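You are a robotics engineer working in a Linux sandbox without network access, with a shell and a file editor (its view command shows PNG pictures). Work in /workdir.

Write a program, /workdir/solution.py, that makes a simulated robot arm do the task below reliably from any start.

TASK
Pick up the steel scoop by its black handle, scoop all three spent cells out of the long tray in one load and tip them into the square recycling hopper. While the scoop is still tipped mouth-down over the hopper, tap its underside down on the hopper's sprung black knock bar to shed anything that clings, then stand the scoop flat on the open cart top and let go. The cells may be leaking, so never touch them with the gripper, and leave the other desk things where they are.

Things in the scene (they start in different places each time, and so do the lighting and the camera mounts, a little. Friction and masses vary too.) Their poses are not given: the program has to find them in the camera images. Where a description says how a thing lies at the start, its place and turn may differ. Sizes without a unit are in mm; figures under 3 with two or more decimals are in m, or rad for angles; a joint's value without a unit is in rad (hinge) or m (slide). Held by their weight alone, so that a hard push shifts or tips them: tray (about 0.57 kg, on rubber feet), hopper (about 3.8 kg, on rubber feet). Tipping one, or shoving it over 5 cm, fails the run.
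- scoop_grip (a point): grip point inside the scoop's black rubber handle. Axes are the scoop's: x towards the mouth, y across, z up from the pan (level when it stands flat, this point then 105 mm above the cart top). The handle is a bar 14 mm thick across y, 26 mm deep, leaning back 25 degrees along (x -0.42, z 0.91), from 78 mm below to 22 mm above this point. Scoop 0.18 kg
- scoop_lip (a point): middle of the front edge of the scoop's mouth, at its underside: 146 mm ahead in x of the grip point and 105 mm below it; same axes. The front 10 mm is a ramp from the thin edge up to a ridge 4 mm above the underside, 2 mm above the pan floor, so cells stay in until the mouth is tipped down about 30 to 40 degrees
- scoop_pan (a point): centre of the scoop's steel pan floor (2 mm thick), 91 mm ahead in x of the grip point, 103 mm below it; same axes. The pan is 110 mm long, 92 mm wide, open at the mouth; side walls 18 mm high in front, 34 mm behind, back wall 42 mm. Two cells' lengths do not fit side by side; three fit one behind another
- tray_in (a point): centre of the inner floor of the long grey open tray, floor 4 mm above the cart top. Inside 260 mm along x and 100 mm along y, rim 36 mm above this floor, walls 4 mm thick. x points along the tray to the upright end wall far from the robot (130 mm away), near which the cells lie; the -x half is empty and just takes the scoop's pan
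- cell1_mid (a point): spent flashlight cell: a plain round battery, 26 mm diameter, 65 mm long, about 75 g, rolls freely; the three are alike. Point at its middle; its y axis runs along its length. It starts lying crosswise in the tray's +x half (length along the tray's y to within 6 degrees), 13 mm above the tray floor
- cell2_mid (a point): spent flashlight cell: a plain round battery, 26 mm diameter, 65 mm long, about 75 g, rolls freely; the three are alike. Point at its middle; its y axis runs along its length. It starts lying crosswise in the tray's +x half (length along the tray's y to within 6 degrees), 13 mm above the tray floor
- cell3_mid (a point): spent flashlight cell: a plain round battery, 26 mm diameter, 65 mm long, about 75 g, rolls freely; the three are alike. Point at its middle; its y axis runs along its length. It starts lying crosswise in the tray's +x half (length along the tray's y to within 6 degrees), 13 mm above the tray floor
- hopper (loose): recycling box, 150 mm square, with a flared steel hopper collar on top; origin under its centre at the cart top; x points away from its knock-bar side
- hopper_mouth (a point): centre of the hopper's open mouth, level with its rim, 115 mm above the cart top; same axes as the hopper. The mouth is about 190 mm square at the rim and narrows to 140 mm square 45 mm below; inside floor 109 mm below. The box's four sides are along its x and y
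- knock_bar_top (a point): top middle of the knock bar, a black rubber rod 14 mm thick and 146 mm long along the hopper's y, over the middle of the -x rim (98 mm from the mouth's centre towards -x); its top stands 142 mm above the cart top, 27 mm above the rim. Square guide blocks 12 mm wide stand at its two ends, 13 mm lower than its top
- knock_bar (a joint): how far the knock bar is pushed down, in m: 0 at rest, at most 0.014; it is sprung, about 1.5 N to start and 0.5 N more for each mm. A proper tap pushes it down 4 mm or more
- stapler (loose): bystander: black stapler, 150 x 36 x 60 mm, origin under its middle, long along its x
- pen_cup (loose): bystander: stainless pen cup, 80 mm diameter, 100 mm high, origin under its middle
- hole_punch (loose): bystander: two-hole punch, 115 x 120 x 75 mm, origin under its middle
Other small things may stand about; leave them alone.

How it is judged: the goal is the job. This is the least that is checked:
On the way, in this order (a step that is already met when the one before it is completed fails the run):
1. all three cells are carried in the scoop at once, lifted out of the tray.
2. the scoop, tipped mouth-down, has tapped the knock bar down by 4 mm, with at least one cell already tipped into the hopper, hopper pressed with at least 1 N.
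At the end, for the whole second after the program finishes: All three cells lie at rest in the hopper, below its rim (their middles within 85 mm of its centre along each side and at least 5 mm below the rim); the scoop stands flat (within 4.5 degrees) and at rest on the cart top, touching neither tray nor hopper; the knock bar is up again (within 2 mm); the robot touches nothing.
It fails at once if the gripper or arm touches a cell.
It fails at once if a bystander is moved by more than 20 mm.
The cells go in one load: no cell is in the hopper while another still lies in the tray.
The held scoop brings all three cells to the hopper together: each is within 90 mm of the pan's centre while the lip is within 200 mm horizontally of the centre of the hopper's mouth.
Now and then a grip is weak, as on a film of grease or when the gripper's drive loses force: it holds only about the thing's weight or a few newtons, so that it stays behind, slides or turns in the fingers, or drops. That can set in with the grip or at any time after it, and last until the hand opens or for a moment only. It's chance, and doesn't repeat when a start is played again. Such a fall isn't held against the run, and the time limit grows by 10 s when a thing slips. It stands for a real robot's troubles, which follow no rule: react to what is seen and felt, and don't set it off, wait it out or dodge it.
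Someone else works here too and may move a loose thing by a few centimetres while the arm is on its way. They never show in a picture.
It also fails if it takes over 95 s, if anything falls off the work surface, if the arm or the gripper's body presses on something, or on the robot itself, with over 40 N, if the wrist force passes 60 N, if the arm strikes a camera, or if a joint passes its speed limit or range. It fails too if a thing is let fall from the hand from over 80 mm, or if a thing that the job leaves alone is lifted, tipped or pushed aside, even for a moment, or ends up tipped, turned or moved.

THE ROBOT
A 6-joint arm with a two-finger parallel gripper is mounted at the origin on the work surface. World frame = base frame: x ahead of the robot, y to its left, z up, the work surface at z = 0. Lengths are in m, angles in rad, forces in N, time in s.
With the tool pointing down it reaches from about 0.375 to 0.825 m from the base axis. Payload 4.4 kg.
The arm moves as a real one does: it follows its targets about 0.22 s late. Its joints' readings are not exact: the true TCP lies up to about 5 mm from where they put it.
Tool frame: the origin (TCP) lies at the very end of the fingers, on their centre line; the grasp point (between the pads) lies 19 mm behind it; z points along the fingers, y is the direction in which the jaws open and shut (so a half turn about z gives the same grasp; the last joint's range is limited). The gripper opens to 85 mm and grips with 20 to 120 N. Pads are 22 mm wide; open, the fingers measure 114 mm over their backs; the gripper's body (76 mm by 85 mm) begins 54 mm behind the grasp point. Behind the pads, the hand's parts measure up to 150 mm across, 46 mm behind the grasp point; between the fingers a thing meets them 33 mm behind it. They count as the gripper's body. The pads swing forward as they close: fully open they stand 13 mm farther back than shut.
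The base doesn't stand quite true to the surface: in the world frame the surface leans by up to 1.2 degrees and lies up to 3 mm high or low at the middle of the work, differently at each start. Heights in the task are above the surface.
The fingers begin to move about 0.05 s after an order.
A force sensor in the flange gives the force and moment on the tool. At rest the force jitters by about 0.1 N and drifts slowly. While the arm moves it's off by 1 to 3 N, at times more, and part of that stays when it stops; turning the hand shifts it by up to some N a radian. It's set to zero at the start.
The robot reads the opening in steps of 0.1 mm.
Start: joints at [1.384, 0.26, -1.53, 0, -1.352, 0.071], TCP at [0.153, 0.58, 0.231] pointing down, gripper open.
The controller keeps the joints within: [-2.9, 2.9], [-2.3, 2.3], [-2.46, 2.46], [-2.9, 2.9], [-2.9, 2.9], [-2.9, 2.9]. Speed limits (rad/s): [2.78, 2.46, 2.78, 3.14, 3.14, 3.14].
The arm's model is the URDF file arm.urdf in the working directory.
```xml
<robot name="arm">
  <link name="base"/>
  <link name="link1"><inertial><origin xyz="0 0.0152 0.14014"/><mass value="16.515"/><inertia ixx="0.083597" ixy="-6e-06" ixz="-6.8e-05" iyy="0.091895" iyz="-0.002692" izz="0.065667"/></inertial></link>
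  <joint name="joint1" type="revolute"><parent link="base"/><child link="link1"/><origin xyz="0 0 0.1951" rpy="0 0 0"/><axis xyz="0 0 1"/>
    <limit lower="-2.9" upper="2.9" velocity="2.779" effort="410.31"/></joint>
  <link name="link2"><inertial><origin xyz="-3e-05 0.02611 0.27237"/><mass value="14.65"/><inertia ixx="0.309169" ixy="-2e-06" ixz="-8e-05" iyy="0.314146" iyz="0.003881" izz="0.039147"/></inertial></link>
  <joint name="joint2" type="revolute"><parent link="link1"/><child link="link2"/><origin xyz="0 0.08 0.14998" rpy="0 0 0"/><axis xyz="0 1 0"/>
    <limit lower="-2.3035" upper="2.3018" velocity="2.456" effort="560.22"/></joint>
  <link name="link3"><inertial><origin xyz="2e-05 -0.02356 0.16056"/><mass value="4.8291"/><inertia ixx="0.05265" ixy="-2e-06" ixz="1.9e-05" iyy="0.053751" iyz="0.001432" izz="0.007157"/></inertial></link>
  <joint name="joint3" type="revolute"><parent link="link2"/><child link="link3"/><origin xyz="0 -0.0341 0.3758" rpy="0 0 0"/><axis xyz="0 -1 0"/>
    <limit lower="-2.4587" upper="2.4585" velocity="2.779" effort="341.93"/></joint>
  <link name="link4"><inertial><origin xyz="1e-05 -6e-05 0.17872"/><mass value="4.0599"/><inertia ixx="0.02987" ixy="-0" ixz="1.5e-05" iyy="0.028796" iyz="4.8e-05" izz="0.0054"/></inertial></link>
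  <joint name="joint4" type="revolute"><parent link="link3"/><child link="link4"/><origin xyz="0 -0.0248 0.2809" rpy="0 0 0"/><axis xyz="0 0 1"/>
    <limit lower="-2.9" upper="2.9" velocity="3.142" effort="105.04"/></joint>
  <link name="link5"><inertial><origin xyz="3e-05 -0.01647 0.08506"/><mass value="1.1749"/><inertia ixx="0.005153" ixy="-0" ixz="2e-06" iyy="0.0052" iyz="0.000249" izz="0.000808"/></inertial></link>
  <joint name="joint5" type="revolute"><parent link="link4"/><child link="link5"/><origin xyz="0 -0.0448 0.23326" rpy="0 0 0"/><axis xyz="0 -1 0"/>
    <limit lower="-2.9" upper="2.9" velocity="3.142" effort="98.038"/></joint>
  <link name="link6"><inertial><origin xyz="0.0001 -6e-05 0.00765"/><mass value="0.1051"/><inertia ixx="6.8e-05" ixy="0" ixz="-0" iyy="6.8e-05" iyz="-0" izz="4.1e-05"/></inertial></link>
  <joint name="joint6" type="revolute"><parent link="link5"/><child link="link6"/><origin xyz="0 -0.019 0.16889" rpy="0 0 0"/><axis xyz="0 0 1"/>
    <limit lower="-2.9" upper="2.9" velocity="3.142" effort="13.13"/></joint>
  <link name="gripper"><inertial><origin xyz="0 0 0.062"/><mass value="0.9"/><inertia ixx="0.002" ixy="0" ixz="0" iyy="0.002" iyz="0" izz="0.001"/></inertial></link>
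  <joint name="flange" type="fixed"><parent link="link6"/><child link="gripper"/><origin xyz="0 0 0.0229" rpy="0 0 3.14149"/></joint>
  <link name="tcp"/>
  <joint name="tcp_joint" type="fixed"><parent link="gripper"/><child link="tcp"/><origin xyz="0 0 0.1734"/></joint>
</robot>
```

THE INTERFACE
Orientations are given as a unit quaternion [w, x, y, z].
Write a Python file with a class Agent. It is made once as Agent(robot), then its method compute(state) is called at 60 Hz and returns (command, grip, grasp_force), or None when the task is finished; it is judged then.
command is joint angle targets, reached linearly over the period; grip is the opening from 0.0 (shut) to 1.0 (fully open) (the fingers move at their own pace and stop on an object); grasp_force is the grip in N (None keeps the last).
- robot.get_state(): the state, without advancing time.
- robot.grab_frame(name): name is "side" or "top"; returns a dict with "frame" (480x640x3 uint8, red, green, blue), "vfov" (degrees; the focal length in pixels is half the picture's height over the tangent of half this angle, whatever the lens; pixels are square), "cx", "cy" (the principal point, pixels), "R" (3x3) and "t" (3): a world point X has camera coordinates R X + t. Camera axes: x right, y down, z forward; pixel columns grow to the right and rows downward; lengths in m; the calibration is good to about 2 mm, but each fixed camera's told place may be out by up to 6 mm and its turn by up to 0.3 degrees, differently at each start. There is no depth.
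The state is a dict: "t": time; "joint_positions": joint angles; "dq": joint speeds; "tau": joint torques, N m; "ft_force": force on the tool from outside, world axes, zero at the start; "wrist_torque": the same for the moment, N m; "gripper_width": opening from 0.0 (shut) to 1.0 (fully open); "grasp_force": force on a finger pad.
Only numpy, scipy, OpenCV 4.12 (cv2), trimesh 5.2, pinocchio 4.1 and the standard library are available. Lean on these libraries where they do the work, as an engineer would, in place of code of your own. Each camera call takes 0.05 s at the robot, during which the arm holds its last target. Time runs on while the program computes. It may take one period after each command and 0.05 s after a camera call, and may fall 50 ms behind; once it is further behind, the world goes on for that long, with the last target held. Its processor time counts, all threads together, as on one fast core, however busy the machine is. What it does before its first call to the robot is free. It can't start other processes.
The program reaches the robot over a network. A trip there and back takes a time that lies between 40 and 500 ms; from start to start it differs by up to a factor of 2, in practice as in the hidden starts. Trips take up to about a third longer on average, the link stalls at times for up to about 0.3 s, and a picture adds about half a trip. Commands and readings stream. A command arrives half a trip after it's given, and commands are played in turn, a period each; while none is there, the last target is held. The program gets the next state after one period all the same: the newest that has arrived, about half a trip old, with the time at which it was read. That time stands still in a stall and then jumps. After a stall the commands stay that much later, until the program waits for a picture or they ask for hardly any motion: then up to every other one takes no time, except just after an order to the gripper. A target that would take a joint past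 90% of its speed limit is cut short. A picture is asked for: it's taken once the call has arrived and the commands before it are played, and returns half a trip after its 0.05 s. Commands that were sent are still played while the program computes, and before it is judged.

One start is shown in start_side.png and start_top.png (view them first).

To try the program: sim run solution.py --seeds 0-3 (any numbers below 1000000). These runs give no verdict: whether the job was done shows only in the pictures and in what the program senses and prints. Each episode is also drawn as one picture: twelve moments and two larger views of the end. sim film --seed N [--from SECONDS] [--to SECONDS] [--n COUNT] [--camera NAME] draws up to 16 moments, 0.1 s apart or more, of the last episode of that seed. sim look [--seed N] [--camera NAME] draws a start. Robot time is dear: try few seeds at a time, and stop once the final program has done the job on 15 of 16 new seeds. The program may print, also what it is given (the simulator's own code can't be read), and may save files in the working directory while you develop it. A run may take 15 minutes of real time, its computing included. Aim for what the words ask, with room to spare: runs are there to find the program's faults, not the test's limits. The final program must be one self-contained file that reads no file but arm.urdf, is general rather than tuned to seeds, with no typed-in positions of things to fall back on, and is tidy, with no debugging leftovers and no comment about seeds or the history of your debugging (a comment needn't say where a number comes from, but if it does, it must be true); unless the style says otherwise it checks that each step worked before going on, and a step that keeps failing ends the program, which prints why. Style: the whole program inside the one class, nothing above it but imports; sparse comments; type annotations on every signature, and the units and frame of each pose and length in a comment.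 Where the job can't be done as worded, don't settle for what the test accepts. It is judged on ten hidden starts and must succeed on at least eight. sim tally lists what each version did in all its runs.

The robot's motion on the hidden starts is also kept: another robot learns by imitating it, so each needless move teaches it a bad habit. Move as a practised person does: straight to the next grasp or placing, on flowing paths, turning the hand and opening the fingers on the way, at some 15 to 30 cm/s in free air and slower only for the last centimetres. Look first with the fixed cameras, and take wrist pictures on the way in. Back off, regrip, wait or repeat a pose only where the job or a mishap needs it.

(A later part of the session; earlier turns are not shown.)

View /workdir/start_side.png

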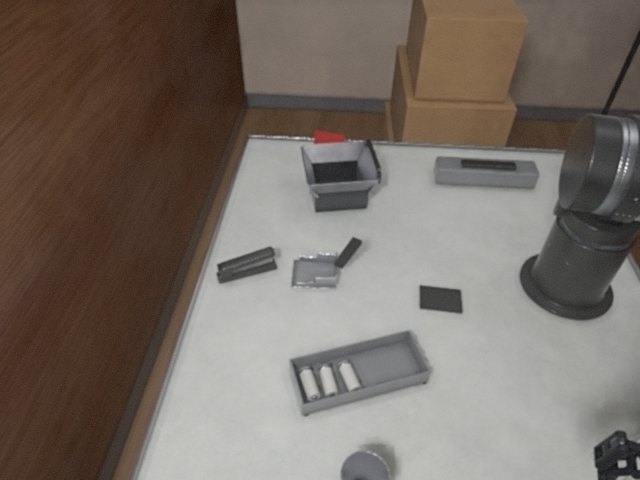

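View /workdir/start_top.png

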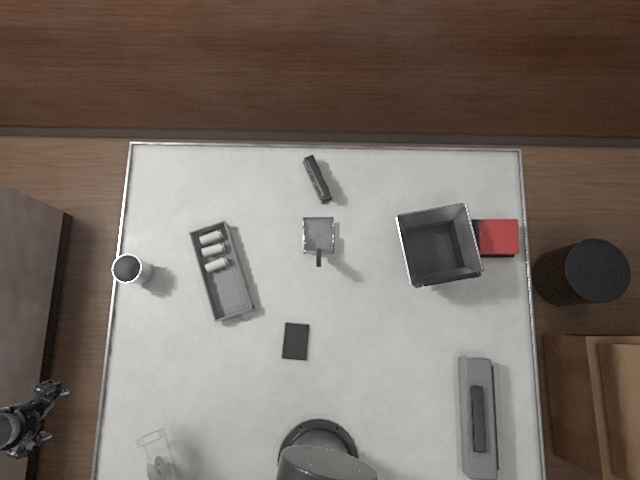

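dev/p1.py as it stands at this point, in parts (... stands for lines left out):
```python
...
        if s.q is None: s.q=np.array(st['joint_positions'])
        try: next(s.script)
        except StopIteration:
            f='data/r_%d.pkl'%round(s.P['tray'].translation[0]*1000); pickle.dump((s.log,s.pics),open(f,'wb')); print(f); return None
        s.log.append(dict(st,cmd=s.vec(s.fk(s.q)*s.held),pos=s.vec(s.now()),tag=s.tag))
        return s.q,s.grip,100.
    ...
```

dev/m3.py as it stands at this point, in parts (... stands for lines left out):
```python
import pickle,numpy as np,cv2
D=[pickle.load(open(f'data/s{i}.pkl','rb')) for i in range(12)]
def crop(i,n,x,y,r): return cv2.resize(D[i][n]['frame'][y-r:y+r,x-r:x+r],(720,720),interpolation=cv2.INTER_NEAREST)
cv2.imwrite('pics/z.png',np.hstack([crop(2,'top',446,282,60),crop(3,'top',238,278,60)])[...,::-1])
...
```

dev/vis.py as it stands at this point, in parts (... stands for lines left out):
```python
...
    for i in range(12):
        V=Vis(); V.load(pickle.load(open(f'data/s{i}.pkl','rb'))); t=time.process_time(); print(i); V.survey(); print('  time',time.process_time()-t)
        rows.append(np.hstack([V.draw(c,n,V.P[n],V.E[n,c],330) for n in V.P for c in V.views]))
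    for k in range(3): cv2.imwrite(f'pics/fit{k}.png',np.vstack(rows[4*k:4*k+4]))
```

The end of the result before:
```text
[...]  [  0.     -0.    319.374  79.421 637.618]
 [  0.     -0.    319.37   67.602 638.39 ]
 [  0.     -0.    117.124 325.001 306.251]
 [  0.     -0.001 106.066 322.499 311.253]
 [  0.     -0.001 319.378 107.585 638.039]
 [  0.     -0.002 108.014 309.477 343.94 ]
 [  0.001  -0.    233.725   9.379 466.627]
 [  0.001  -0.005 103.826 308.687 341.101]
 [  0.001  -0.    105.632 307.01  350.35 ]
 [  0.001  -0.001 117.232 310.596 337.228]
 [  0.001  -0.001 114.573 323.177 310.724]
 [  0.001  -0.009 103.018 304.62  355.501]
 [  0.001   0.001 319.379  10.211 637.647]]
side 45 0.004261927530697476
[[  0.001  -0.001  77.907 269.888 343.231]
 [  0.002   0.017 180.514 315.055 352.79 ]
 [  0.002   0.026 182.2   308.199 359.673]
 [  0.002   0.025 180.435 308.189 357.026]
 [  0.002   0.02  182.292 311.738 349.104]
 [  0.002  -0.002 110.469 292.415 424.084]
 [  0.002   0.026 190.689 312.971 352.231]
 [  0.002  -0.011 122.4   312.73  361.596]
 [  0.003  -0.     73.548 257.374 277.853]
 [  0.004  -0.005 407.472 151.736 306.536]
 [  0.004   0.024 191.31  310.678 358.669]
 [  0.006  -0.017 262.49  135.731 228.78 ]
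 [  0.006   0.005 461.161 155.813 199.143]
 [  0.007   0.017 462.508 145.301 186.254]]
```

```bash
cd /workdir; cat > solution.py <<'E'
import itertools
from types import SimpleNamespace
from typing import Any, Callable, Generator, Sequence

import cv2
import numpy as np
import pinocchio as pin
from scipy.ndimage import convolve1d
from scipy.optimize import least_squares


class Agent:
    """Scoops three cells out of the tray, tips them into the hopper, taps the knock bar and puts the scoop down.

    Units are m, rad, s, N and N m, and poses are in the world frame, unless a comment says otherwise.
    Object frames have the task's axes. Their origins: under the centre of the tray and of the hopper,
    at the cart top; in the centre of the underside of the scoop's pan.
    """

    RATE = 60  # Hz
    GRIP_FORCE = 120.0
    OPENING = 0.7  # share of the jaws' stroke
    STROKE = 0.085  # m
    LIP = 0.055  # m, scoop x
    GRIP = (-0.091, 0.0, 0.106)  # m, scoop frame
    FLOOR, RIM, END_WALL = 0.004, 0.036, 0.130  # m: tray z, height above the floor, tray x
    BAR, BAR_RADIUS = (-0.098, 0.0, 0.135), 0.007  # m, axis of the knock bar in the hopper frame
    ENTER, SLIDE, CARRY, POUR = np.radians([12.0, 3.5, -12.0, 50.0])  # rad, scoop pitch, mouth-down positive
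    FAST, NEAR = 0.27, 0.12  # m/s

    class Failure(Exception):
        pass

    class Slip(Exception):
        pass

    def __init__(self, robot: Any) -> None:
        cv2.setNumThreads(1)
        self.robot = robot
        self.arm = pin.buildModelFromUrdf("arm.urdf")
        self.data = self.arm.createData()
        self.tcp = self.arm.getFrameId("tcp")

        # Convex parts and inner contours, given in mm in each object's frame.
        box = self.box
        collar = np.vstack([box(-73, 73, -73, 73, 70, 70), box(-96, 96, -96, 96, 114, 116)])
        handle = self.apply(self.pose(-0.091, 0, 0.105, pitch=np.radians(-25)), box(-13, 13, -7, 7, -78, 22))
        self.parts = {
            "hopper": [box(-75, 75, -75, 75, 1, 70), collar, box(-104, -92, -73, 73, 129, 141),
                       box(-106, -90, -85, 85, 105, 129)],
            "tray": [np.vstack([box(-134, 134, -54, 54, 0, 0), box(-133, 133, -53, 53, 40, 40)])],
            "scoop": [box(-55, 55, -46, 46, 0, 1), box(-55, 45, 44, 46, 0, 18), box(-55, 45, -46, -44, 0, 18),
                      box(-55, -7, 44, 46, 0, 34), box(-55, -7, -46, -44, 0, 34), box(-55, -53, -46, 46, 0, 42),
                      handle]}
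        self.contours = {
            "hopper": [box(-96, 96, -96, 96, 115, 115), box(-70, 70, -70, 70, 70, 70)],
            "tray": [box(-131.5, 131.5, -51.5, 51.5, 40, 40)],
            "scoop": []}

        self.trim = {"top": self.pose(), "side": self.pose()}  # calibration corrections, camera frames
        self.cart = self.pose()  # its xy plane is the cart top
        self.things: dict[str, pin.SE3] = {}
        self.views: dict[str, SimpleNamespace] = {}
        self.held = self.pose()  # the scoop in the TCP frame
        self.holding = False
        self.state: dict[str, Any] = {}
        self.wrench = np.zeros(6)  # smoothed force and moment at the flange, world axes
        self.target: np.ndarray | None = None
        self.jaws = 1.0
        self.script = self.run()

    def compute(self, state: dict[str, Any]) -> tuple[np.ndarray, float, float] | None:
        self.state = state
        self.wrench = 0.6 * self.wrench + 0.4 * np.r_[state["ft_force"], state["wrist_torque"]]
        if self.target is None:
            self.target = np.array(state["joint_positions"])
        try:
            next(self.script)
        except StopIteration:
            return None
        except self.Failure as reason:
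            print(f"Giving up: {reason}")
            return None
        return self.target, self.jaws, self.GRIP_FORCE

    # The job

    def run(self) -> Generator:
        self.survey()
        yield from self.pick_up()
        yield from self.enter_tray()
        yield from self.scoop_up()
        yield from self.carry()
        yield from self.pour()
        yield from self.tap()
        yield from self.put_down()

    def pick_up(self) -> Generator:
        self.held = self.choose_grasp()
        self.jaws = self.OPENING
        scoop = self.things["scoop"]
        yield from self.move((scoop * self.pose(z=0.1), self.FAST), (scoop * self.pose(z=0.065), self.FAST))
        self.look()
        if self.relocate("scoop"):
            scoop = self.things["scoop"]
        yield from self.move((scoop * self.pose(z=0.06), self.NEAR), (scoop, self.NEAR))
        for opening in np.linspace(0.42, 0.1, 40):
            self.jaws = opening
            yield
        self.jaws = 0.0
        yield from self.wait(1.0, lambda: self.state["grasp_force"] > 0.7 * self.GRIP_FORCE)
        self.look()
        seen, _ = self.locate("scoop", scoop, [0.012, 0.012, 0, 0, 0, 0.02], self.masks("scoop"))
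        self.set_held(pin.SE3(self.felt().rotation, seen.translation))
        self.home = self.things.pop("scoop")
        self.holding = True

    def enter_tray(self) -> Generator:
        yield from self.move((self.aimed() * self.pose(z=0.075), 0.18), (self.in_tray(-0.006, 0, 0.056, self.ENTER), self.FAST))
        yield from self.settle()
        self.look()
        self.relocate("tray")
        side = 0.0  # m, tray y
        for _ in range(4):
            rest = self.wrench
            hit = []

            def blocked() -> bool:
                hit[:] = self.load(self.things["tray"], rest)
                return hit[2] > 3.5

            if (yield from self.move((self.in_tray(-0.006, side, 0.05, self.ENTER), 0.08),
                                     (self.in_tray(-0.006, side, 0.02, self.ENTER), 0.05),
                                     (self.in_tray(0.012, side, 0.005, self.SLIDE), 0.05), stop=blocked)):
                return
            print("rim", np.round(hit, 2), self.lip_in_tray())
            side += 0.004 * -np.sign(hit[3] - 0.26 * hit[1])
            yield from self.move((self.in_tray(-0.006, side, 0.056, self.ENTER), self.NEAR), blend=0.2)
            yield from self.settle()
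        raise self.Failure("the scoop does not go into the tray")

    def scoop_up(self) -> Generator:
        """Slides the lip along the tray floor, pressing lightly, until it meets the end wall."""
        tray, rest = self.things["tray"], self.wrench
        x, y, z = self.lip_in_tray(self.aimed())
        speed, landed, drag = 0.0, False, 0.0
        for tick in range(12 * self.RATE):
            if tick == 15:
                rest = self.wrench
            load = self.load(tray, rest)
            reached = self.lip_in_tray()[0]
            landed = landed or load[2] > 2.5
            if reached < self.END_WALL - 0.008:
                drag += 0.1 * (load[0] - drag)
            elif drag - load[0] > 3.0 or x > self.END_WALL + 0.008:
                break
            wanted = np.interp(x, [0.105, 0.124], [0.06, 0.009]) if landed else np.interp(x, [0.035, 0.055], [0.05, 0])
            speed += 0.15 * (wanted - speed)
            x += speed / self.RATE
            y += 0.008 * np.clip(load[3] - np.clip(load[3], -0.4, 0.4), -0.5, 0.5) / self.RATE
            z += (0.0003 * np.clip(load[2] - 4.0, -4, 10) if landed else -0.005) / self.RATE
            yield from self.step(self.in_tray(x, y, z, self.SLIDE))
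        else:
            raise self.Failure("the scoop did not reach the tray's end wall")

    def carry(self) -> Generator:
        x, y, z = self.lip_in_tray()
        yield from self.move((self.in_tray(x, y, z + 0.032, self.CARRY), 0.06),
                             (self.in_tray(x - 0.01, y, 0.185, self.CARRY), 0.22),
                             (self.over_bar(0.04, self.CARRY), self.FAST))
        yield from self.settle()
        self.look()
        self.relocate("hopper")

    def pour(self) -> Generator:
        yield from self.move((self.over_bar(0.035, 0.1), self.NEAR), (self.over_bar(0.018, self.POUR), self.NEAR))
        yield from self.wait(0.3)

    def tap(self) -> Generator:
        rest = self.wrench
        if (yield from self.move((self.over_bar(-0.016, self.POUR), 0.025), blend=0.3,
                                 stop=lambda: self.load(self.cart, rest)[2] > 3.5)):
            print("no tap")
        yield from self.wait(0.0)

    def put_down(self) -> Generator:
        spot = self.home
        yield from self.move((self.over_bar(0.03, self.POUR), self.NEAR), (self.over_bar(0.06, 0.35), self.FAST),
                             (spot * self.pose(z=0.17), self.FAST), (spot * self.pose(z=0.03), self.FAST), (spot * self.pose(z=0.006), self.NEAR))
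        yield from self.settle()
        rest = self.wrench
        yield from self.move((spot * self.pose(z=-0.01), 0.012), blend=0.2, stop=lambda: self.load(spot, rest)[2] > 2.0)
        self.holding = False
        self.jaws = self.OPENING
        yield from self.wait(1.0, lambda: self.state["gripper_width"] > 0.4)
        yield from self.move((spot * self.pose(z=0.08), 0.2))
        self.look()

    def choose_grasp(self) -> pin.SE3:
        """The scoop's pose in the TCP frame for which the whole job stays farthest from the joints' limits."""
        stations = [self.things["scoop"], self.in_tray(0.012, 0, 0, self.SLIDE), self.in_tray(0.13, 0, 0.03, self.CARRY),
                    self.over_bar(0.04, self.CARRY), self.over_bar(0.03, self.POUR)]

        def margin(held: pin.SE3) -> float:
            q, worst = np.array([0.0, 0.3, -1.7, 0.0, -1.1, 0.0]), np.inf
            for station in stations:
                goal = station * held.inverse()
                q = self.ik(goal, q, 15)
                miss = np.linalg.norm(pin.log6(self.fk(q).actInv(goal)).vector)
                elbow_bend = -q[2]
                worst = min(worst, (self.arm.upperPositionLimit - abs(q)).min() - 100 * miss, 0.5 * elbow_bend - 0.1)
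            return worst

        return max(((self.pose(*self.GRIP, pitch=np.pi - lean) * self.pose(z=0.019, yaw=turn)).inverse()
                    for lean in np.radians(np.arange(-10, 21, 5)) for turn in (0, np.pi)), key=margin)

    def in_tray(self, x: float, y: float, z: float, pitch: float) -> pin.SE3:
        """Scoop pose with its lip at (x, y) in the tray frame and z above the tray floor, in m."""
        return self.things["tray"] * self.pose(x, y, self.FLOOR + z, pitch=pitch) * self.pose(-self.LIP)

    def lip_in_tray(self, scoop: pin.SE3 | None = None) -> np.ndarray:
        """The lip's place in m, as in_tray takes it."""
        lip = (self.felt() if scoop is None else scoop) * self.pose(self.LIP)
        return self.things["tray"].actInv(lip).translation - [0, 0, self.FLOOR]

    def over_bar(self, gap: float, pitch: float) -> pin.SE3:
        """Scoop pose with its underside gap m above touching the knock bar."""
        return (self.things["hopper"] * self.pose(*self.BAR) * self.pose(z=gap, pitch=pitch)
                * self.pose(0.015, 0, self.BAR_RADIUS))

    # Motion and touch

    def move(self, *legs: tuple[pin.SE3, float], blend: float = 0.6,
             stop: Callable[[], bool] | None = None) -> Generator[None, None, bool]:
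        """Takes the scoop through (pose, m/s) legs, rounding corners over blend s. False if stopped early."""
        poses = [self.aimed()] + [pose for pose, _ in legs]
        knots = np.array([np.r_[pose.translation, pin.rpy.matrixToRpy(pose.rotation)] for pose in poses])
        knots[:, 3:] = np.unwrap(knots[:, 3:], axis=0)
        spans = [max(np.linalg.norm(leg[:3]) / speed, np.linalg.norm(leg[3:]) / 0.9, 1e-3)
                 for leg, (_, speed) in zip(np.diff(knots, axis=0), legs)]
        times = np.r_[0, np.cumsum(spans)]
        half = round(blend * self.RATE / 2)
        ticks = np.arange(2 - half, times[-1] * self.RATE + half) / self.RATE
        path = np.column_stack([np.interp(ticks, times, column) for column in knots.T])
        window = np.hanning(2 * half + 1)
        for point in convolve1d(path, window / window.sum(), axis=0, mode="nearest"):
            if stop and stop():
                return False
            yield from self.step(self.pose(*point))
        return True

    def step(self, scoop: pin.SE3) -> Generator:
        goal = self.ik(scoop * self.held.inverse(), self.target, 3)
        if (abs(goal) > self.arm.upperPositionLimit - 0.01).any() or goal[2] > -0.15:
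            raise self.Failure("the work is out of the arm's reach")
        self.target = goal
        yield

    def wait(self, seconds: float, until: Callable[[], bool] | None = None) -> Generator[None, None, bool]:
        for _ in range(round(seconds * self.RATE)):
            if until and until():
                return True
            yield
        return False

    def settle(self) -> Generator:
        yield from self.wait(0.8, lambda: np.linalg.norm(self.felt().translation - self.aimed().translation) < 0.003)

    def aimed(self) -> pin.SE3:
        """The scoop's pose by the last command."""
        return self.fk(self.target) * self.held

    def felt(self) -> pin.SE3:
        """The scoop's pose by the joint readings."""
        return self.fk(self.state["joint_positions"]) * self.held

    def set_held(self, scoop: pin.SE3) -> None:
        self.held = self.fk(self.state["joint_positions"]).actInv(scoop)

    def load(self, frame: pin.SE3, rest: np.ndarray) -> np.ndarray:
        """Change of force and moment since rest, along the axes of frame."""
        return ((self.wrench - rest).reshape(2, 3) @ frame.rotation).ravel()

    def fk(self, q: np.ndarray) -> pin.SE3:
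        pin.framesForwardKinematics(self.arm, self.data, np.asarray(q))
        return self.data.oMf[self.tcp].copy()

    def ik(self, tcp: pin.SE3, q: np.ndarray, rounds: int) -> np.ndarray:
        for _ in range(rounds):
            error = pin.log6(self.fk(q).actInv(tcp)).vector
            jacobian = pin.computeFrameJacobian(self.arm, self.data, q, self.tcp)
            change = jacobian.T @ np.linalg.solve(jacobian @ jacobian.T + 1e-5 * np.eye(6), error)
            q = q + change / max(1.0, 2.5 * abs(change).max())
        return q

    # Sight

    def look(self) -> None:
        shots = {name: self.robot.grab_frame(name) for name in self.trim}
        self.state = self.robot.get_state()
        self.wrench = np.r_[self.state["ft_force"], self.state["wrist_torque"]]
        self.views = {}
        for name, shot in shots.items():
            grey = cv2.cvtColor(shot["frame"], cv2.COLOR_RGB2GRAY).astype(np.float32)
            view = SimpleNamespace(grey=cv2.GaussianBlur(grey, (0, 0), 0.6), white=np.percentile(grey[::4, ::4], 90),
                                   focal=len(grey) / 2 / np.tan(np.radians(shot["vfov"]) / 2),
                                   centre=np.array([shot["cx"], shot["cy"]]),
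                                   eye=self.trim[name] * pin.SE3(np.array(shot["R"]), np.array(shot["t"])))
            view.arm = self.arm_mask(view)
            self.views[name] = view

    def survey(self) -> None:
        """Finds the three things, then adjusts them, the cart top and both cameras together."""
        self.look()
        for name in self.parts:
            self.things[name] = self.find(name)
        masks = {name: self.masks(name) for name in self.things}
        flat = {name: self.on_cart(pose) for name, pose in self.things.items()}
        told = {name: view.eye for name, view in self.views.items()}
        # Spreads in m and rad: two camera poses, the cart's height and lean, three places and turns.
        spread = np.r_[([0.002] * 3 + [0.002] * 3) * 2, 0.002, 0.01, 0.01, [0.05, 0.05, 0.3] * 3]
        middle = self.pose(*np.mean([pose.translation for pose in flat.values()], axis=0))

        def adopt(x: np.ndarray) -> None:
            change = x * spread
            for (name, view), trim in zip(self.views.items(), change[:12].reshape(2, 6)):
                self.trim[name] = self.pose(*trim)
                view.eye = self.trim[name] * told[name]
            self.cart = middle * self.pose(0, 0, *change[12:15]) * middle.inverse()
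            for name, (dx, dy, turn) in zip(flat, change[15:].reshape(3, 3)):
                self.things[name] = self.cart * flat[name] * self.pose(dx, dy, yaw=turn)

        def residuals(x: np.ndarray, edges: dict[str, list]) -> np.ndarray:
            adopt(x)
            return np.concatenate([x] + [self.misfit(self.things[name], edges[name]) for name in edges])

        x = np.zeros(len(spread))
        for reach in (2.5, 2.0, 1.5):
            edges = {name: self.edges(name, pose, reach, masks[name]) for name, pose in self.things.items()}
            x = least_squares(residuals, x, args=(edges,), max_nfev=6, ftol=1e-3).x
            adopt(x)

    def find(self, name: str) -> pin.SE3:
        """Searches the whole cart top for a thing that stands upright."""
        # Length, width and height in m of the rectangle seen from above; ways to turn it; candidates to try.
        size, turns, count = {"hopper": ((0.2, 0.2, 0.115), 4, 1), "tray": ((0.268, 0.108, 0.035), 2, 3),
                              "scoop": ((0.11, 0.094, 0.015), 2, 6)}[name]
        masks = self.masks(name)
        best, best_score = None, 0.45
        for x, y, yaw in self.rectangles(*size, masks["top"])[:count]:
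            for turn in yaw + np.arange(turns) * 2 * np.pi / turns:
                if name == "tray" and x * np.cos(turn) + y * np.sin(turn) < 0:
                    continue
                pose, score = self.locate(name, self.cart * self.pose(x, y, yaw=turn), [0.018, 0.018, 0.008, 0, 0, 0.1], masks)
                score += 0.6 * self.blackness(name, pose)
                if score > best_score:
                    best, best_score = pose, score
        if best is None:
            raise self.Failure(f"the {name} is not to be seen")
        return best

    def relocate(self, name: str) -> bool:
        """Updates a thing's pose from the latest pictures if it has been moved."""
        masks, old = self.masks(name), self.things[name]
        _, stay = self.locate(name, old, [0.001, 0.001, 0, 0, 0, 0.005], masks)
        new, score = self.locate(name, old, [0.056, 0.056, 0, 0, 0, 0.2], masks)
        new, score = self.locate(name, new, [0.008, 0.008, 0, 0, 0, 0.1], masks)
        change = pin.log6(old.actInv(new)).vector * [1, 1, 1, 0.1, 0.1, 0.1]
        moved = np.linalg.norm(change) > 0.004 and score > max(stay + 0.08, 0.3)
        print(name, "stay %.2f new %.2f" % (stay, score), (change * 1e3).round(1), moved)
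        if moved:
            self.things[name] = new
        return moved

    def rectangles(self, length: float, width: float, height: float, mask: np.ndarray) -> list[np.ndarray]:
        """Dark rectangles in the top picture at a height in m over the cart: (x, y, yaw), best first."""
        view, cell, size = self.views["top"], 0.004, 320  # plan view: m per pixel, pixels
        grid = (np.stack(np.meshgrid(np.arange(size), np.arange(size)), -1) - [0, size / 2]) * cell
        pixels = self.project(view, self.cart, np.dstack([grid, np.full((size, size), height)]))
        plan = cv2.GaussianBlur(np.log(self.sample(view.grey, pixels) + 20), (0, 0), 1.0)
        free = self.sample(self.cart_mask(view) & ~mask, pixels, cv2.INTER_NEAREST)
        a, b = round(length / cell / 2), round(width / cell / 2)
        found = []
        for degrees in range(0, 90 if a == b else 180, 5):
            turn = cv2.getRotationMatrix2D((size / 2, size / 2), degrees, 1)
            turned = cv2.warpAffine(plan, turn, plan.shape, borderMode=cv2.BORDER_REPLICATE)
            dx = cv2.blur(np.clip(cv2.Sobel(turned, -1, 1, 0), -0.7, 0.7), (1, 2 * b - 1))
            dy = cv2.blur(np.clip(cv2.Sobel(turned, -1, 0, 1), -0.7, 0.7), (2 * a - 1, 1))
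            sides = np.array([np.roll(dx, -a, 1), -np.roll(dx, a, 1), np.roll(dy, -b, 0), -np.roll(dy, b, 0)])
            score = sides.mean(0) + 0.5 * sides.min(0)
            for row, column in np.argwhere((score == cv2.dilate(score, np.ones((9, 9)))) & (score > 0.25)):
                i, j = np.clip(cv2.invertAffineTransform(turn) @ [column, row, 1] + 0.5, 0, size - 1).astype(int)
                if free[j, i] and 0.3 < np.hypot(*grid[j, i]) < 0.95:
                    found.append((score[row, column], *grid[j, i], np.radians(degrees)))
        left, distinct = np.array(sorted(found, reverse=True)).reshape(-1, 4)[:, 1:], []
        while len(left):
            distinct.append(left[0])
            apart = left - left[0]
            left = left[(np.hypot(*apart.T[:2]) > 0.03) | (abs(np.sin(apart[:, 2])) > 0.6)]
        return distinct

    def blackness(self, name: str, pose: pin.SE3) -> float:
        """How black the pictures are, 0 to 1, where the handle or the knock bar should be."""
        ends = {"scoop": ([-0.066, 0, 0.05], [-0.098, 0, 0.12]),  # m, object frames
                "hopper": ([-0.098, -0.065, 0.136], [-0.098, 0.065, 0.136])}
        if name not in ends:
            return 0.0
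        line = np.linspace(*ends[name], 12)
        shades = np.array([self.sample(view.grey, self.project(view, pose, line)) / view.white for view in self.views.values()])
        return float(np.clip((0.55 - shades) / 0.4, 0, 1).mean())

    def locate(self, name: str, guess: pin.SE3, span: Sequence[float], masks: dict[str, np.ndarray]) -> tuple[pin.SE3, float]:
        """Best pose within span (m and rad along its own axes) of guess, and the share of its outline that fits."""
        span = np.array(span, float)
        free = np.flatnonzero(span)
        counts = 2 * np.round(span / np.repeat([0.0037, 0.04], 3)).astype(int) + 1
        grid = np.stack(np.meshgrid(*[np.linspace(-s, s, n) * (n > 1) for s, n in zip(span, counts)]), -1).reshape(-1, 6)
        score, reach = np.zeros(len(grid)), 10 + round(500 * span[:3].max())  # reach in pixels
        for camera, view in self.views.items():
            points, normals, pixels, slope = self.contrast(view, name, guess, reach, masks[camera])
            shifts = np.array([((self.project(view, guess * self.pose(*nudge), points) - pixels) * normals).sum(1)
                               for nudge in 1e-3 * np.eye(6)], np.float32) * 1e3
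            strength = np.tanh(np.maximum(slope, 0) / 0.12)
            strength[:, [0, -1]] = 0
            index = np.clip(grid.astype(np.float32) @ (2 * shifts) + (2 * reach + 1.5), 0, 4 * reach + 2).astype(np.int32)
            score += strength.take(index + np.arange(len(points), dtype=np.int32) * strength.shape[1]).sum(1)
        start = grid[score.argmax()]

        def pose_at(x: np.ndarray) -> pin.SE3:
            change = start.copy()
            change[free] += x * span[free] / 2
            return guess * self.pose(*change)

        edges = self.edges(name, pose_at(np.zeros(len(free))), 2.0, masks)
        pose = pose_at(least_squares(lambda x: np.r_[x, self.misfit(pose_at(x), edges)], np.zeros(len(free)),
                                     max_nfev=5, ftol=1e-2).x)
        fits = np.concatenate([edge.weight * (abs(self.offsets(pose, edge)) < 1.0) for edge in edges])
        return pose, fits.sum() / (len(fits) + 10)

    def edges(self, name: str, pose: pin.SE3, reach: float, masks: dict[str, np.ndarray]) -> list[SimpleNamespace]:
        """For each camera, the picture's edge points within reach pixels of the thing's outline."""
        found, steps = [], np.arange(-reach, reach + 0.1, 0.5)
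        for camera, view in self.views.items():
            points, normals, pixels, slope = self.contrast(view, name, pose, reach, masks[camera])
            before, at, after = slope[:, :-2], slope[:, 1:-1], slope[:, 2:]
            peaks = np.where((at >= before) & (at > after), np.minimum(at, 0.15), 0) * np.exp(-0.75 * (steps / reach) ** 2)
            best = np.arange(len(points)), peaks.argmax(1)
            before, at, after = before[best], at[best], after[best]
            offset = steps[best[1]] + np.clip(0.25 * (after - before) / np.maximum(2 * at - before - after, 1e-6), -0.25, 0.25)
            found.append(SimpleNamespace(view=view, points=points, normals=normals, scale=reach / 4,
                                         pixels=pixels + offset[:, None] * normals,
                                         weight=np.clip((at - 0.015) / 0.05, 0, 1) * (peaks[best] > 0)))
        return found

    def offsets(self, pose: pin.SE3, edge: SimpleNamespace) -> np.ndarray:
        return ((self.project(edge.view, pose, edge.points) - edge.pixels) * edge.normals).sum(1)

    def misfit(self, pose: pin.SE3, edges: list[SimpleNamespace]) -> np.ndarray:
        """Residuals whose squares are the Cauchy loss of the outline's offsets."""
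        scaled = np.concatenate([self.offsets(pose, edge) / edge.scale for edge in edges])
        return 0.5 * np.concatenate([edge.weight for edge in edges]) * np.sign(scaled) * np.sqrt(np.log1p(scaled ** 2))

    def contrast(self, view: SimpleNamespace, name: str, pose: pin.SE3, reach: float, mask: np.ndarray) -> tuple[np.ndarray, ...]:
        """Outline points, their normals and pixels, and the outward brightening at half-pixel steps across them."""
        points, normals, inner = self.outline(view, name, pose, mask)
        pixels = self.project(view, pose, points)
        steps = np.arange(-reach - 1, reach + 1.1, 0.5)
        across, along = pixels[:, None] + steps[:, None] * normals[:, None], normals[:, None, ::-1] * [0.7, -0.7]
        profile = sum(self.sample(view.grey, across + side * along, cv2.INTER_CUBIC) for side in (-1, 1))
        slope = (profile[:, 2:] - profile[:, :-2]) / (profile.max(1, keepdims=True) + 40)
        return points, normals, pixels, np.where(inner[:, None], abs(slope), slope)

    def outline(self, view: SimpleNamespace, name: str, pose: pin.SE3, mask: np.ndarray) -> tuple[np.ndarray, ...]:
        """Visible outline points (m, object frame), their outward normals in the picture, and which are inner ones."""
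        points, normals, inner, hulls = [], [], [], []
        for number, part in enumerate(self.parts[name] + self.contours[name]):
            corners = self.project(view, pose, part)
            first = cv2.convexHull(corners.astype(np.float32), returnPoints=False).ravel()
            last = np.roll(first, -1)
            sides = corners[last] - corners[first]
            lengths = np.hypot(*sides.T) + 1e-9
            outward = sides[:, ::-1] * [1, -1] / lengths[:, None]
            hulls.append((outward.T, (outward * corners[first]).sum(1)))
            counts = (lengths / 2.5).astype(int)
            side = np.repeat(np.arange(len(counts)), counts)
            share = (np.cumsum(counts)[side] - np.arange(len(side)) - 0.5) / counts[side]
            points.append(part[first[side]] + share[:, None] * (part[last] - part[first])[side])
            normals.append(outward[side])
            inner.append(np.full(len(side), number >= len(self.parts[name])))
        points, normals, inner = map(np.concatenate, (points, normals, inner))
        pixels = self.project(view, pose, points)
        close, far = (np.any([((pixels + gap * normals) @ outward < bound).all(1) for outward, bound in hulls], axis=0)
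                      for gap in (0.3, 2.0))
        keep = np.where(inner, far, ~(close | far)) & (self.sample(mask, pixels, cv2.INTER_NEAREST) == 0)
        return points[keep], normals[keep], inner[keep]

    def masks(self, name: str) -> dict[str, np.ndarray]:
        """For each camera, the pixels taken by the arm and by the things other than this one."""
        others = {**self.things, **({"scoop": self.felt()} if self.holding else {})}
        others.pop(name, None)
        masks = {camera: view.arm.copy() for camera, view in self.views.items()}
        for (camera, view), (other, pose) in itertools.product(self.views.items(), others.items()):
            for part in self.parts[other]:
                hull = cv2.convexHull(self.project(view, pose, part).round().astype(np.int32))
                cv2.polylines(cv2.fillConvexPoly(masks[camera], hull, 1), [hull], True, 1, 5)
        return masks

    def arm_mask(self, view: SimpleNamespace) -> np.ndarray:
        tcp, joints = self.fk(self.state["joint_positions"]), self.data.oMi
        # Capsules: frame, the two ends in that frame and the radius, in m.
        capsules = [(joints[2], (0, 0.03, 0), (0, 0.03, 0.376), 0.095), (joints[3], (0, -0.025, 0), (0, -0.025, 0.28), 0.075),
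                    (joints[4], (0, 0, 0), (0, 0, 0.233), 0.06), (joints[5], (0, 0.09, 0), (0, -0.03, 0), 0.065),
                    (tcp, (0, 0, -0.33), (0, 0, -0.115), 0.047), (tcp, (0, -0.05, -0.07), (0, 0.05, -0.07), 0.026)]
        finger = self.STROKE * self.state["gripper_width"] / 2 + 0.006
        capsules += [(tcp, (0, side * (finger + 0.015), -0.06), (0, side * finger, -0.01), 0.018) for side in (-1, 1)]
        mask = np.pad(np.zeros(np.subtract(view.grey.shape, 6), np.uint8), 3, constant_values=1)
        for frame, start, end, radius in capsules:
            centres = np.linspace(start, end, 10)
            for pixel, depth in zip(self.project(view, frame, centres), self.apply(view.eye * frame, centres)[:, 2]):
                if depth > 0.1:
                    cv2.circle(mask, pixel.round().astype(int).tolist(), round(view.focal * radius / depth), 1, -1)
        return mask

    @staticmethod
    def cart_mask(view: SimpleNamespace) -> np.ndarray:
        bright = cv2.morphologyEx((view.grey > 0.65 * view.white).astype(np.uint8), cv2.MORPH_OPEN, np.ones((7, 7)))
        patch = max(cv2.findContours(bright, cv2.RETR_EXTERNAL, cv2.CHAIN_APPROX_SIMPLE)[0], key=cv2.contourArea)
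        return cv2.fillConvexPoly(np.zeros_like(bright), cv2.convexHull(patch), 1)

    # Geometry

    def on_cart(self, pose: pin.SE3) -> pin.SE3:
        """The pose that stands flat on the cart top under this one."""
        local = self.cart.actInv(pose)
        return self.cart * self.pose(*local.translation[:2], yaw=pin.rpy.matrixToRpy(local.rotation)[2])

    def project(self, view: SimpleNamespace, frame: pin.SE3, points: np.ndarray) -> np.ndarray:
        """Pixels of points given in m in frame."""
        seen = self.apply(view.eye * frame, points)
        return seen[..., :2] / seen[..., 2:] * view.focal + view.centre

    @staticmethod
    def sample(picture: np.ndarray, pixels: np.ndarray, mode: int = cv2.INTER_LINEAR) -> np.ndarray:
        if not len(pixels):
            return np.zeros(pixels.shape[:-1], picture.dtype)
        places = pixels.astype(np.float32).reshape(len(pixels), -1, 2)
        return cv2.remap(picture, places, None, mode, borderMode=cv2.BORDER_REPLICATE).reshape(pixels.shape[:-1])

    @staticmethod
    def pose(x: float = 0, y: float = 0, z: float = 0, roll: float = 0, pitch: float = 0, yaw: float = 0) -> pin.SE3:
        return pin.SE3(pin.rpy.rpyToMatrix(float(roll), float(pitch), float(yaw)), np.array([x, y, z], float))

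    @staticmethod
    def apply(pose: pin.SE3, points: np.ndarray) -> np.ndarray:
        return points @ pose.rotation.T + pose.translation

    @staticmethod
    def box(*bounds: float) -> np.ndarray:
        """Corners in m of the box with these x, y and z bounds in mm."""
        return np.unique(list(itertools.product(bounds[:2], bounds[2:4], bounds[4:])), axis=0) / 1000
E
cat > dev/w.py <<'E'
import sys,pickle,os; sys.path.insert(0,'/workdir')
import numpy as np, pinocchio as pin
ns={}; exec(compile(open('/workdir/solution.py').read(),'solution.py','exec'),ns)
class Rec:
    def __init__(s,r): s.r=r; s.last={}
    def grab_frame(s,n): s.last[n]=s.r.grab_frame(n); return s.last[n]
    def get_state(s): return s.r.get_state()
class Agent(ns['Agent']):
    def __init__(s,robot):
        super().__init__(Rec(robot)); s.log=[]; s.pics=[]; s.notes={}
    def vec(s,T): return np.r_[T.translation,pin.rpy.matrixToRpy(T.rotation)]
    def look(s):
        super().look(); f=sys._getframe(1)
        s.pics.append(dict(s.robot.last,st=s.state,tag=f.f_code.co_name,now=s.felt().homogeneous,held=s.held.homogeneous,holding=s.holding,things={k:v.homogeneous for k,v in s.things.items()}))
    def compute(s,st):
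        try: r=super().compute(st)
        except Exception:
            import traceback; print(traceback.format_exc()); r=None
        g=s.script.gi_yieldfrom; tag=g.gi_code.co_name[:5]+str(g.gi_frame.f_lineno) if g and g.gi_frame else ''
        ex=np.r_[s.lip_in_tray(s.felt())]*1e3 if 'tray' in s.things else np.zeros(3)
        s.log.append(dict(st,cmd=s.vec(s.aimed()),pos=s.vec(s.felt()),q=s.target,tag=tag,lip=ex,extra=np.clip(ex-[130,0,0],-10,10),jaws=s.jaws))
        if r is None or len(s.log)%1200==0 and 0:
            f='data/r_%d.pkl'%round(abs(s.pics[0]['top']['t']).sum()*1e5%1e5); pickle.dump((s.log,s.pics,s.notes),open(f,'wb')); print('LOG',f)
        return r
E
cat dev/w.py > dev/probe.py; cat >> dev/probe.py <<'E'
    def scoop_up(s):
        x,y,z=s.lip_in_tray(s.aimed()); out=[]
        yield from s.move((s.in_tray(x,y,.012,s.SLIDE),.05),blend=.3)
        for d in (1,-1):
            yield from s.wait(.5); rest=s.wrench
            yield from s.move((s.in_tray(x,y+d*.012,.012,s.SLIDE),.004),blend=.2,stop=lambda: -d*s.load(s.things['tray'],rest)[3]>.3)
            out.append(s.lip_in_tray(s.felt())[1]*1e3); print('wall',out[-1].round(1),s.load(s.things['tray'],rest).round(2))
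            yield from s.step(s.felt())
            yield from s.move((s.in_tray(x,out[-1]/1e3-d*.004,.012,s.SLIDE),.05),blend=.2)
        s.notes['walls']=out; print('CENTRE',np.mean(out).round(1),'gap',(out[0]-out[1]).round(1))
        yield from s.move((s.in_tray(x,np.mean(out)/1e3,z,s.SLIDE),.05),blend=.3)
        yield from super().scoop_up()
E
cat > dev/run.sh <<'E'
#!/bin/bash
cd /workdir; sim run $1 --seeds $2 > /tmp/out.txt; awk '/^seed [0-9]+:/{s=$2; sub(":","",s)} /LOG/{system("mv "$2" data/run"s".pkl")}' /tmp/out.txt; grep -v LOG /tmp/out.txt | sed 's/(forces smoothed.*limit)//'
E
chmod +x dev/run.sh
cat > dev/off.py <<'E'
import sys,pickle,time,numpy as np,cv2,pinocchio as pin
sys.path.insert(0,'/workdir'); from solution import Agent
np.set_printoptions(suppress=True,linewidth=200,precision=3)
class R:
    def __init__(s,d): s.d=d
    def grab_frame(s,n): return s.d[n]
    def get_state(s): return s.d['st']
def start(d):
    A=Agent(R(d)); A.survey(); return A
def load(A,d):
    A.robot.d=d; A.look()
    if d.get('things'): A.held=pin.SE3(d['held']); A.holding=d['holding']; A.things={k:pin.SE3(v) for k,v in d['things'].items()}
def draw(A,c,name,T,size=330,r=None):
    v=A.views[c]; allp=A.project(v,T,np.vstack(A.parts[name])); mk=A.masks(name)
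    m=(allp.max(0)+allp.min(0))/2; r=r or (allp.max(0)-allp.min(0)).max()/2+8; k=size/2/r
    M=np.array([[k,0,size/2-k*m[0]],[0,k,size/2-k*m[1]]]); im=A.robot.d[c]['frame'][...,::-1].copy(); im[...,0]=np.clip(im[...,0]+30.*v.arm,0,255)
    im=cv2.warpAffine(im,M,(size,size),flags=cv2.INTER_CUBIC)
    e=A.edges(name,T,2,mk)[list(A.views).index(c)]
    for p,q,w in zip(A.project(v,T,e.points),e.pixels,e.weight):
        if w>.3: cv2.circle(im,(M@[*q,1]).round().astype(int).tolist(),1,(0,255,0),-1)
    for p in A.project(v,T,A.outline(v,name,T,v.arm)[0]): cv2.circle(im,(M@[*p,1]).round().astype(int).tolist(),1,(0,0,255),-1)
    return im
def vec(T): return np.r_[T.translation*1e3,np.degrees(pin.rpy.matrixToRpy(T.rotation))].round(1)
if __name__=='__main__':
    rows=[]
    for i in range(12):
        t=time.process_time(); A=start(pickle.load(open(f'data/s{i}.pkl','rb'))); t1=time.process_time(); h=A.choose_grasp()
        print(i,round(t1-t,2),round(time.process_time()-t1,2),[vec(T)[[0,1,2,5]] for T in A.things.values()],vec(A.cart)[3:5],vec(A.trim['top'])[2],vec(h.inverse())[3:])
        rows.append(np.hstack([draw(A,c,n,A.things[n]) for n in A.things for c in A.views]))
    for k in range(2): cv2.imwrite(f'pics/fit{k}.png',np.vstack(rows[6*k:6*k+6]))
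E
OMP_NUM_THREADS=1 python3 dev/off.py
```

View /workdir/pics/fit1.png

```text
0 0.44 0.02 [array([558.1, 335.5,   0.2,   7.8]), array([ 426.9, -309.6,  -11.6,  -31.2]), array([514.4,  98.1,  -4.2,   3.2])] [1.2 0.6] 1.0 [180.  -5.   0.]
1 0.39 0.02 [array([ 605.9, -174.6,   -2.4,   -2.7]), array([462.1, 320.3,  -3. ,  18.9]), array([547.9,  58.9,  -2.8,   7.9])] [-0.2  0.6] 0.8 [180.  -5.   0.]
2 0.39 0.02 [array([619.4, 252.9,  -0. , -15.2]), array([ 463.2, -340.2,   -1.3,  -34. ]), array([620.7, -14.4,  -2. ,  -8.6])] [0.4 1.1] 0.6 [180. -10.   0.]
3 0.39 0.02 [array([ 543.9, -333.7,   -3. ,  -11.5]), array([481.3, 258.5,  -2.8,   4.6]), array([573.5, -29.8,  -2.4,  -1.4])] [ 0.1 -0.5] 2.4 [180.  -5.   0.]
4 0.42 0.02 [array([617.3, 136.4,  -0.8, -11.5]), array([ 516.1, -283.1,   -3.7,   -9.9]), array([559.4, -80.5,  -2.2, -19.2])] [0.7 1.2] 2.1 [180. -10.   0.]
5 0.39 0.02 [array([ 647.7, -219.6,   -9.2,  -15.8]), array([462. , 348.6,   0.5,   1.6]), array([506.3,  94.6,  -3.4,  14. ])] [0.7 0.7] 1.5 [180. -10.   0.]
6 0.39 0.02 [array([517.8, 320.8,  -3.4,  -5.6]), array([ 412.3, -212.9,   -3.8,   -0.2]), array([619.5,  69.2,  -5.6,   1.9])] [0.2 0.8] 3.6 [-180.   10.    0.]
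7 0.37 0.02 [array([ 504.5, -201.8,   -6.5,   11.3]), array([555.5, 265.7,   2.2,  -2.5]), array([575.9,  60. ,  -1.5, -21.8])] [ 1.  -0.2] 2.8 [-180.   10.    0.]
8 0.37 0.02 [array([486.7, 184.7,   1.1,  -4.5]), array([ 423.5, -199.5,   -1.8,    6.8]), array([529. ,  -9.6,  -1.1, -12.6])] [0.5 0.6] 2.6 [-180.   10.    0.]
9 0.37 0.02 [array([ 616. , -207.8,   -4.1,   14.9]), array([590.9, 215.5,  -2.6,  -2.3]), array([548.2, -42.9,  -2.3,   5.9])] [0.1 1.2] 2.4 [180. -10.   0.]
10 0.37 0.02 [array([493.8, 305.2,   1.2,  11.8]), array([ 518.9, -221. ,   -4.5,  -16.7]), array([580.9, -25.1,  -4.1,   1.3])] [0.6 1.4] 4.7 [-180.    5.    0.]
11 0.4 0.02 [array([524. , 313.2,  -6.5, -12.5]), array([ 395.8, -328.2,   -4.4,  -20.3]), array([648.1,  44.4,  -4.2,  -5.9])] [-0.3 -0.4] 5.0 [-180.    5.    0.]
```

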